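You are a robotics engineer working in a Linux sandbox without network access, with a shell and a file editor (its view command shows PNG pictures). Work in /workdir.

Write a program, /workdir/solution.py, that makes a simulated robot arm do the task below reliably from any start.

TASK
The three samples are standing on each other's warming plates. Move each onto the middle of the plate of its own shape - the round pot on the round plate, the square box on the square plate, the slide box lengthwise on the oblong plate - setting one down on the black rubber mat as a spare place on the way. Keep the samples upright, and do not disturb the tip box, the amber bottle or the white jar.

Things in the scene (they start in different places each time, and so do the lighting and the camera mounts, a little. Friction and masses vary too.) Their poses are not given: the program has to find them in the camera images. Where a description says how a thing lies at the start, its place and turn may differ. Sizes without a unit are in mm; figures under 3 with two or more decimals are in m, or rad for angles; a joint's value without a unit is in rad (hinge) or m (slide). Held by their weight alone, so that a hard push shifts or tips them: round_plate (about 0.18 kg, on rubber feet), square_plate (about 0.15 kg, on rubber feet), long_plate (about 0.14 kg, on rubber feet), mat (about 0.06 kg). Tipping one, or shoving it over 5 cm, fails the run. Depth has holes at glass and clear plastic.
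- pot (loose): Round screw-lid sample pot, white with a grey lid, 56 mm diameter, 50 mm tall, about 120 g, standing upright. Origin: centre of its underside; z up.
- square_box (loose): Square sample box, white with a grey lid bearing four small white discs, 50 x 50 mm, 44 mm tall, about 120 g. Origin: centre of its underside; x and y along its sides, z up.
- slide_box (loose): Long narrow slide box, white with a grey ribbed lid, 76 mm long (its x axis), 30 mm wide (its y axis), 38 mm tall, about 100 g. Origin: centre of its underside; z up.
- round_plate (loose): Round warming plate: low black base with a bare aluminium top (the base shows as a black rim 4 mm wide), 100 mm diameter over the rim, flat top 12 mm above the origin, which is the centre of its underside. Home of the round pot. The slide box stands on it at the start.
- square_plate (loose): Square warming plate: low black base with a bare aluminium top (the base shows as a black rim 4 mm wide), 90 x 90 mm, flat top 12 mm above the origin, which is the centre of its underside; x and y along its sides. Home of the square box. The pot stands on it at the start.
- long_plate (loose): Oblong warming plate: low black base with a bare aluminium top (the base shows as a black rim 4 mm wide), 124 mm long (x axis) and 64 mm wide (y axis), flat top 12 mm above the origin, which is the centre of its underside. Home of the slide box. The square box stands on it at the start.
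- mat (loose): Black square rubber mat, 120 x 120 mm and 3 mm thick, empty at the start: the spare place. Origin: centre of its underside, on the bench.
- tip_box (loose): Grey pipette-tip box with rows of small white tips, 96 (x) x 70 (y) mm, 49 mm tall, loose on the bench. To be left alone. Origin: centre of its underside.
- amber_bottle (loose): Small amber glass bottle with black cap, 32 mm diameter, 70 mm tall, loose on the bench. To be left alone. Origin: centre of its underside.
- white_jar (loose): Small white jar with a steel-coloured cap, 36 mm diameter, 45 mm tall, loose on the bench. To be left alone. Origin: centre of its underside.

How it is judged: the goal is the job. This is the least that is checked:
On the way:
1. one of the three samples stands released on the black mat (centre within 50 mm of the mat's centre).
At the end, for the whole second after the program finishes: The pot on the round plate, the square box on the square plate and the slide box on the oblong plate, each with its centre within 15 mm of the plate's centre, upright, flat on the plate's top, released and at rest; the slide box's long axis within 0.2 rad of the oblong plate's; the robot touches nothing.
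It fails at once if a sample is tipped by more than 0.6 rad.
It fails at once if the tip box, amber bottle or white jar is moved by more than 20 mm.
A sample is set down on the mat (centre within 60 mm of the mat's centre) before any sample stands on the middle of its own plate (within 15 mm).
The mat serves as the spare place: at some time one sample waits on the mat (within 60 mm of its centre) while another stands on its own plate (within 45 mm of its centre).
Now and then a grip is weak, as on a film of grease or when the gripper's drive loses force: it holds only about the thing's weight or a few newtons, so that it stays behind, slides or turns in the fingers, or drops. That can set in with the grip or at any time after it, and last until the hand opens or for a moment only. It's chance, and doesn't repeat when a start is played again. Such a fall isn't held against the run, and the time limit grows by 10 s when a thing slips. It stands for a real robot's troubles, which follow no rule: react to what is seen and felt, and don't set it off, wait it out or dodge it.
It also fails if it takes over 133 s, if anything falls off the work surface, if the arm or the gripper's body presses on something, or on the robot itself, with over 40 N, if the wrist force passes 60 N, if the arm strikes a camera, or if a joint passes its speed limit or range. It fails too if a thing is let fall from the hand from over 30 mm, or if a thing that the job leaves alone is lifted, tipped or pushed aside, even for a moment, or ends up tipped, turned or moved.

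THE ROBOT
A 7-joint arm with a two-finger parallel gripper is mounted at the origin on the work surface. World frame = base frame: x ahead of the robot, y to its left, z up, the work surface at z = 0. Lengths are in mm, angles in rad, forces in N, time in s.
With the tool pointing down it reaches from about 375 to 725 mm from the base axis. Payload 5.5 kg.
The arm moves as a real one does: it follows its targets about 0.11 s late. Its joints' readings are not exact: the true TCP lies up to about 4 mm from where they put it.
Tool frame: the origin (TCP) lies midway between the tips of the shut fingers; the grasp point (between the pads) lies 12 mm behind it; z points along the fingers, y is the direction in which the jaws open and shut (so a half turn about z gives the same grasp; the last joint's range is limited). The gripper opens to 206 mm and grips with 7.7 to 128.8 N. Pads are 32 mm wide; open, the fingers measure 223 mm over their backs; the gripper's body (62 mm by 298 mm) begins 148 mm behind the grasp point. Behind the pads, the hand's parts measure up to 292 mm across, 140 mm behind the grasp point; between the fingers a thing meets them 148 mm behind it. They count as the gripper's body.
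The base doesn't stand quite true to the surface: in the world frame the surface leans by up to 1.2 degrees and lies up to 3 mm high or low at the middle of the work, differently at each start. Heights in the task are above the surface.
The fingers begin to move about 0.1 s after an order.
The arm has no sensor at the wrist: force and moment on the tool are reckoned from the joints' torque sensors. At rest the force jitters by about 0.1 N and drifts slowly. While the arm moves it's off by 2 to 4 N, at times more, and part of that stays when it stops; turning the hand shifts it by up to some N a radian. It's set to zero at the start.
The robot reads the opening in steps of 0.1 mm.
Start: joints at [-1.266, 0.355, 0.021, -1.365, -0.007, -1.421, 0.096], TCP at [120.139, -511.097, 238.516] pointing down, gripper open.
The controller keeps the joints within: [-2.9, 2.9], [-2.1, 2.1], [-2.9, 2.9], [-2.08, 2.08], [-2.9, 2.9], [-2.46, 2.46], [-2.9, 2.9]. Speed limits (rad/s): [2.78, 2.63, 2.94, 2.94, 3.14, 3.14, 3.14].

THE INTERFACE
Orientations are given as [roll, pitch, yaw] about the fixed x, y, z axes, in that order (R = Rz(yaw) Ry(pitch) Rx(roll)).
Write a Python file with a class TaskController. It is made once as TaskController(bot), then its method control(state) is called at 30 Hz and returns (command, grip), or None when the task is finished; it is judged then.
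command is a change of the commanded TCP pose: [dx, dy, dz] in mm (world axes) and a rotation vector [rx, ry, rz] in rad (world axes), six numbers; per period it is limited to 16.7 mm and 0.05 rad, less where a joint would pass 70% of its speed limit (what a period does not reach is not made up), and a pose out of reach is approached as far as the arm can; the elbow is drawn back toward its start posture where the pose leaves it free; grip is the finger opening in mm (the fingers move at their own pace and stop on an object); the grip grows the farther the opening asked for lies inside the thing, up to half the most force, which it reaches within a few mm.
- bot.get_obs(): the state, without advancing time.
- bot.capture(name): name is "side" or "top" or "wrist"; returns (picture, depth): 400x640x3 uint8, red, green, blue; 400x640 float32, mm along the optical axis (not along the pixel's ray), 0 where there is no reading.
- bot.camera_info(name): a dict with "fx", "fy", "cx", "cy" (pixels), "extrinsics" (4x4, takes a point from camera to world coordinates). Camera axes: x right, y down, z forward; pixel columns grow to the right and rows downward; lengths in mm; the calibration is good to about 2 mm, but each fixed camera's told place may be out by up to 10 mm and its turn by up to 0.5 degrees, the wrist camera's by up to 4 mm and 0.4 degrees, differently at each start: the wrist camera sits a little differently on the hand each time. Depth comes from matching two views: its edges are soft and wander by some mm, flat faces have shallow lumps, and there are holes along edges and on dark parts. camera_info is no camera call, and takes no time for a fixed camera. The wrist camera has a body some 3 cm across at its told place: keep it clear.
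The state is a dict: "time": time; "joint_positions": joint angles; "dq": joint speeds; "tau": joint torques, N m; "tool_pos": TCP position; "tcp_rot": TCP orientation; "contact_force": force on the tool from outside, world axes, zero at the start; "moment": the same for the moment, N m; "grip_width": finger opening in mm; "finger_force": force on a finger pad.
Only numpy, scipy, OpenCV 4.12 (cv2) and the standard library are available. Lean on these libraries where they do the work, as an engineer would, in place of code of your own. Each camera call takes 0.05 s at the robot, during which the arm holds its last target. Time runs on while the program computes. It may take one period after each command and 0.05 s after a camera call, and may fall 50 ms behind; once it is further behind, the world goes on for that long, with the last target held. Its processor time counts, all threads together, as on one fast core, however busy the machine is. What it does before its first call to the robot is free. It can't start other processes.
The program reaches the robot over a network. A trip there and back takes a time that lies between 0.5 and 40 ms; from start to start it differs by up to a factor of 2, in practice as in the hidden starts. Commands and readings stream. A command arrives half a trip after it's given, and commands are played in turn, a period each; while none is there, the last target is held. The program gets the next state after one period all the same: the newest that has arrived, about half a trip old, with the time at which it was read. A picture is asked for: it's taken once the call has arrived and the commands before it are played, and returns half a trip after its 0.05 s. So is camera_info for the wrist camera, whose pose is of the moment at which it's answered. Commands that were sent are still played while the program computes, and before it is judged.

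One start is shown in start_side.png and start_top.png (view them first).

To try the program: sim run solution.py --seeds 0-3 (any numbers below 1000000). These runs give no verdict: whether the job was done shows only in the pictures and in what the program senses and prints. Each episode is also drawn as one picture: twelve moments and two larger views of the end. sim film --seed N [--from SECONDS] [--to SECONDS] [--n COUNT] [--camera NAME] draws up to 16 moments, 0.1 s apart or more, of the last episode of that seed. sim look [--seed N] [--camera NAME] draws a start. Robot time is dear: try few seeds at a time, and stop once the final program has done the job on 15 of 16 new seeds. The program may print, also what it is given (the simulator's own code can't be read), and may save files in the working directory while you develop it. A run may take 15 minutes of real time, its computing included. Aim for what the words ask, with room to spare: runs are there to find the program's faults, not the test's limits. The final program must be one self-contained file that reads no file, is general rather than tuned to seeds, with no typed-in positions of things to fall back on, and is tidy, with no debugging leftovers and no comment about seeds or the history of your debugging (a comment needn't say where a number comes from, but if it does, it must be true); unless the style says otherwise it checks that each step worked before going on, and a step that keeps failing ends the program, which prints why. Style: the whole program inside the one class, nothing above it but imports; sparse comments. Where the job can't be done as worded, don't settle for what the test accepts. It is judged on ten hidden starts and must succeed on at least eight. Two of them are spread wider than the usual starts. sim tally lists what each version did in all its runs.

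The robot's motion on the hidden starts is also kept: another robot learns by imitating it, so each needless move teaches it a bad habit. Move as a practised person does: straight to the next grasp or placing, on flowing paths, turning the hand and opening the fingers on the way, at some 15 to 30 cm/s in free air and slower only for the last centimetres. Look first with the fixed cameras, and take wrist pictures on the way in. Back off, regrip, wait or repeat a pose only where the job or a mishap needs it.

View /workdir/start_side.png

View /workdir/start_top.png

```bash
cd /workdir; ls -la; sim --help; sim run --help; sim look --help; sim film --help; nproc; python3 -V
```

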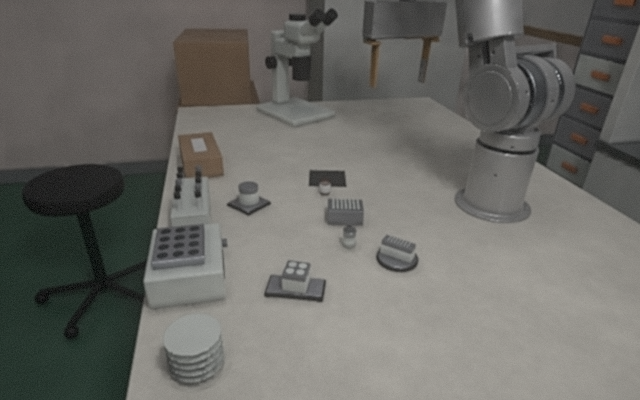

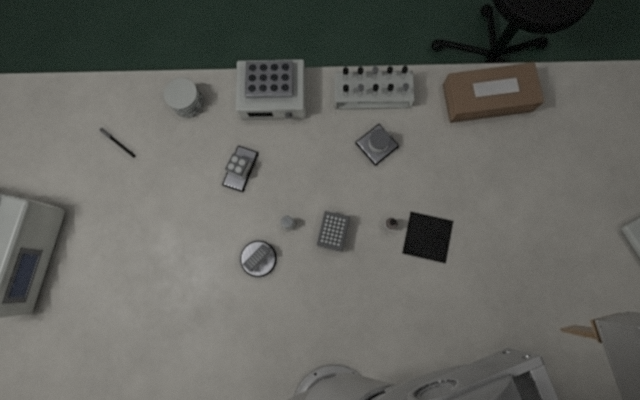

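```text
total 632
drwxr-xr-x  3 agent agent   4096 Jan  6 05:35 .
drwxr-xr-x 23 root  root    4096 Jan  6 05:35 ..
drwxr-xr-x  2 agent agent   4096 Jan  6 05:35 pics
-rw-r--r--  1 agent agent 338844 Jan  1  1970 start_side.png
-rw-r--r--  1 agent agent 294858 Jan  1  1970 start_top.png
usage: sim [-h] {run,look,film,tally} ...

positional arguments:
  {run,look,film,tally}

options:
  -h, --help            show this help message and exit
usage: sim run [-h] [--seeds SEEDS] [--film] program

positional arguments:
  program

options:
  -h, --help     show this help message and exit
  --seeds SEEDS
  --film
usage: sim look [-h] [--seed SEED] [--camera CAMERA]

options:
  -h, --help       show this help message and exit
  --seed SEED
  --camera CAMERA
usage: sim film [-h] [--seed SEED] [--from START] [--to STOP] [--n N]
                [--camera CAMERA]

options:
  -h, --help       show this help message and exit
  --seed SEED
  --from START
  --to STOP
  --n N
  --camera CAMERA
4
Python 3.13.15
```

```bash
cd /workdir; mkdir -p data; cat > probe.py <<'E'
import numpy as np, pickle, time, os
class TaskController:
    def __init__(s, bot):
        s.bot=bot
        d={}
        d['obs']=bot.get_obs()
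        for n in ['top','side','wrist']:
            d[n]=[bot.capture(n) for _ in range(2)]
            d[n+'_i']=bot.camera_info(n)
        print(d['obs']); print(d['top_i'],d['side_i'],d['wrist_i'])
        pickle.dump(d,open('/workdir/data/p%d.pkl'%time.time_ns(),'wb'))
    def control(s,st): return None
E
sim run probe.py --seeds 0-7 > log.txt; head -70 log.txt; ls data pics; python3 -c "import matplotlib"
```

```text
seed 0: ran (1.64 s)
  peaks (forces smoothed over 0.04 s; joint_speed as a share of its limit): {'wrist_N': 0.1, 'joint_speed': 0.0}
  printed:
    {'time': 0.0, 'joint_positions': array([-1.26550187,  0.35516818,  0.02126859, -1.36592739, -0.00733098,
           -1.42151863,  0.09551088]), 'dq': array([-0.00077896, -0.00032516, -0.00056376, -0.00014425,  0.00031647,
            0.00113902,  0.0001166 ]), 'tau': array([-3.82756270e-01, -7.24883649e+01, -3.59622548e+00,  3.80861967e+01,
           -2.19617008e+00,  1.11969764e-01,  2.10645311e-02]), 'tool_pos': array([ 120.07479338, -510.69049294,  238.10504336]), 'tcp_rot': array([-3.14153611e+00,  9.53401667e-04, -1.33997396e+00]), 'contact_force': array([0., 0., 0.]), 'moment': array([-0.0016267 , -0.00105221, -0.00244682]), 'finger_force': 0.0, 'grip_width': 205.547}
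    {'fx': 428.8567211055103, 'fy': 428.8567211055103, 'cx': 322.3112833436528, 'cy': 202.10143773543862, 'extrinsics': array([[-2.90799670e-02, -9.79645072e-01,  1.98619960e-01,
             3.03483304e+02],
           [-9.99485230e-01,  3.11912584e-02,  7.50863624e-03,
            -1.00723468e+01],
           [-1.35510050e-02, -1.98299365e-01, -9.80047821e-01,
             1.16511827e+03],
           [ 0.00000000e+00,  0.00000000e+00,  0.00000000e+00,
             1.00000000e+00]])} {'fx': 428.8391653392062, 'fy': 428.8391653392062, 'cx': 321.3662164514558, 'cy': 204.88306769143313, 'extrinsics': array([[-9.69786568e-01,  1.01392842e-01, -2.21886240e-01,
             7.84423992e+02],
           [ 2.42700218e-01,  4.93119577e-01, -8.35421862e-01,
             9.55872030e+02],
           [ 2.47106516e-02, -8.64032739e-01, -5.02828807e-01,
             6.14993653e+02],
           [ 0.00000000e+00,  0.00000000e+00,  0.00000000e+00,
             1.00000000e+00]])} {'fx': 376.3342501190938, 'fy': 376.3342501190938, 'cx': 323.7664705925327, 'cy': 194.3132777521355, 'extrinsics': array([[-9.73384559e-01, -2.24010738e-01, -4.83910127e-02,
             1.39043990e+02],
           [-2.29177661e-01,  9.51145268e-01,  2.06882282e-01,
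            -5.88611357e+02],
           [-3.16969906e-04,  2.12466158e-01, -9.77168374e-01,
             4.95833139e+02],
           [ 0.00000000e+00,  0.00000000e+00,  0.00000000e+00,
             1.00000000e+00]])}
seed 1: ran (1.64 s)
  peaks (forces smoothed over 0.04 s; joint_speed as a share of its limit): {'wrist_N': 0.06, 'joint_speed': 0.0}
  printed:
    {'time': 0.0, 'joint_positions': array([-1.26550951,  0.35517698,  0.02125068, -1.3659384 , -0.00733324,
           -1.42149874,  0.09549718]), 'dq': array([-6.47450651e-04, -4.35654114e-05,  7.29861711e-04,  5.51911421e-04,
            4.08385131e-04,  6.67263262e-04,  3.91059619e-04]), 'tau': array([ 9.71576344e-01, -7.31076068e+01, -3.05403779e+00,  2.89503030e+01,
           -2.03999781e+00,  7.61636787e-02,  2.05072180e-02]), 'tool_pos': array([ 120.06118438, -510.69493632,  238.09746163]), 'tcp_rot': array([-3.14154433e+00,  9.52665100e-04, -1.33998430e+00]), 'contact_force': array([0., 0., 0.]), 'moment': array([ 0.00241454, -0.00552436,  0.00163444]), 'finger_force': 0.0, 'grip_width': 205.547}
    {'fx': 428.8567211055103, 'fy': 428.8567211055103, 'cx': 322.3112833436528, 'cy': 202.10143773543862, 'extrinsics': array([[-4.12037179e-02, -9.80914031e-01,  1.90026095e-01,
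             2.99336465e+02],
           [-9.99110122e-01,  4.21654592e-02,  1.01901215e-03,
             1.59587963e+01],
           [-9.01210085e-03, -1.89815008e-01, -9.81778511e-01,
             1.18476896e+03],
           [ 0.00000000e+00,  0.00000000e+00,  0.00000000e+00,
             1.00000000e+00]])} {'fx': 428.8391653392062, 'fy': 428.8391653392062, 'cx': 321.3662164514558, 'cy': 204.88306769143313, 'extrinsics': array([[-9.63176006e-01,  1.35248035e-01, -2.32378895e-01,
             7.93721911e+02],
           [ 2.68857690e-01,  4.75655077e-01, -8.37536740e-01,
             9.77587096e+02],
           [-2.74299683e-03, -8.69172144e-01, -4.94502032e-01,
             6.12200920e+02],
           [ 0.00000000e+00,  0.00000000e+00,  0.00000000e+00,
             1.00000000e+00]])} {'fx': 376.3342501190938, 'fy': 376.3342501190938, 'cx': 323.7664705925327, 'cy': 194.3132777521355, 'extrinsics': array([[-9.73388874e-01, -2.23960965e-01, -4.85343862e-02,
             1.38990979e+02],
           [-2.29159396e-01,  9.51059065e-01,  2.07298399e-01,
            -5.88501116e+02],
           [-2.67681376e-04,  2.12904066e-01, -9.77073072e-01,
             4.95635301e+02],
           [ 0.00000000e+00,  0.00000000e+00,  0.00000000e+00,
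             1.00000000e+00]])}
seed 2: ran (1.63 s)
  peaks (forces smoothed over 0.04 s; joint_speed as a share of its limit): {'wrist_N': 0.07, 'joint_speed': 0.0}
  printed:
    {'time': 0.0, 'joint_positions': array([-1.26548247,  0.35517416,  0.02126558, -1.36593428, -0.00733549,
           -1.42149537,  0.09550168]), 'dq': array([ 4.74333334e-04,  2.09873617e-04,  2.73906785e-04, -4.95481493e-04,
            3.14541013e-04, -1.40135110e-05, -3.35936006e-05]), 'tau': array([-6.99509443e-01, -7.23450111e+01, -3.74633759e+00,  2.90146477e+01,
           -2.22172362e+00,  1.22848574e-01, -3.64914053e-03]), 'tool_pos': array([ 120.08330139, -510.69534802,  238.0998447 ]), 'tcp_rot': array([-3.14154047e+00,  9.42571712e-04, -1.33994747e+00]), 'contact_force': array([0., 0., 0.]), 'moment': array([ 0.00060809,  0.00317247, -0.00172784]), 'finger_force': 0.0, 'grip_width': 205.547}
    {'fx': 428.8567211055103, 'fy': 428.8567211055103, 'cx': 322.3112833436528, 'cy': 202.10143773543862, 'extrinsics': array([[-1.12114521e-01, -9.71899883e-01,  2.06980558e-01,
             2.90321025e+02],
           [-9.93612777e-01,  1.12330577e-01, -1.07466390e-02,
             1.26869959e+01],
           [-1.28055883e-02, -2.06863381e-01, -9.78286031e-01,
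data:
p1799213774035918282.pkl
p1799213774100279628.pkl
p1799213774116859150.pkl
p1799213774123205424.pkl
p1799213777842242264.pkl
p1799213777853911243.pkl
p1799213777854238663.pkl
p1799213777857162665.pkl

pics:
Traceback (most recent call last):
  File "<string>", line 1, in <module>
    import matplotlib
ModuleNotFoundError: No module named 'matplotlib'
```

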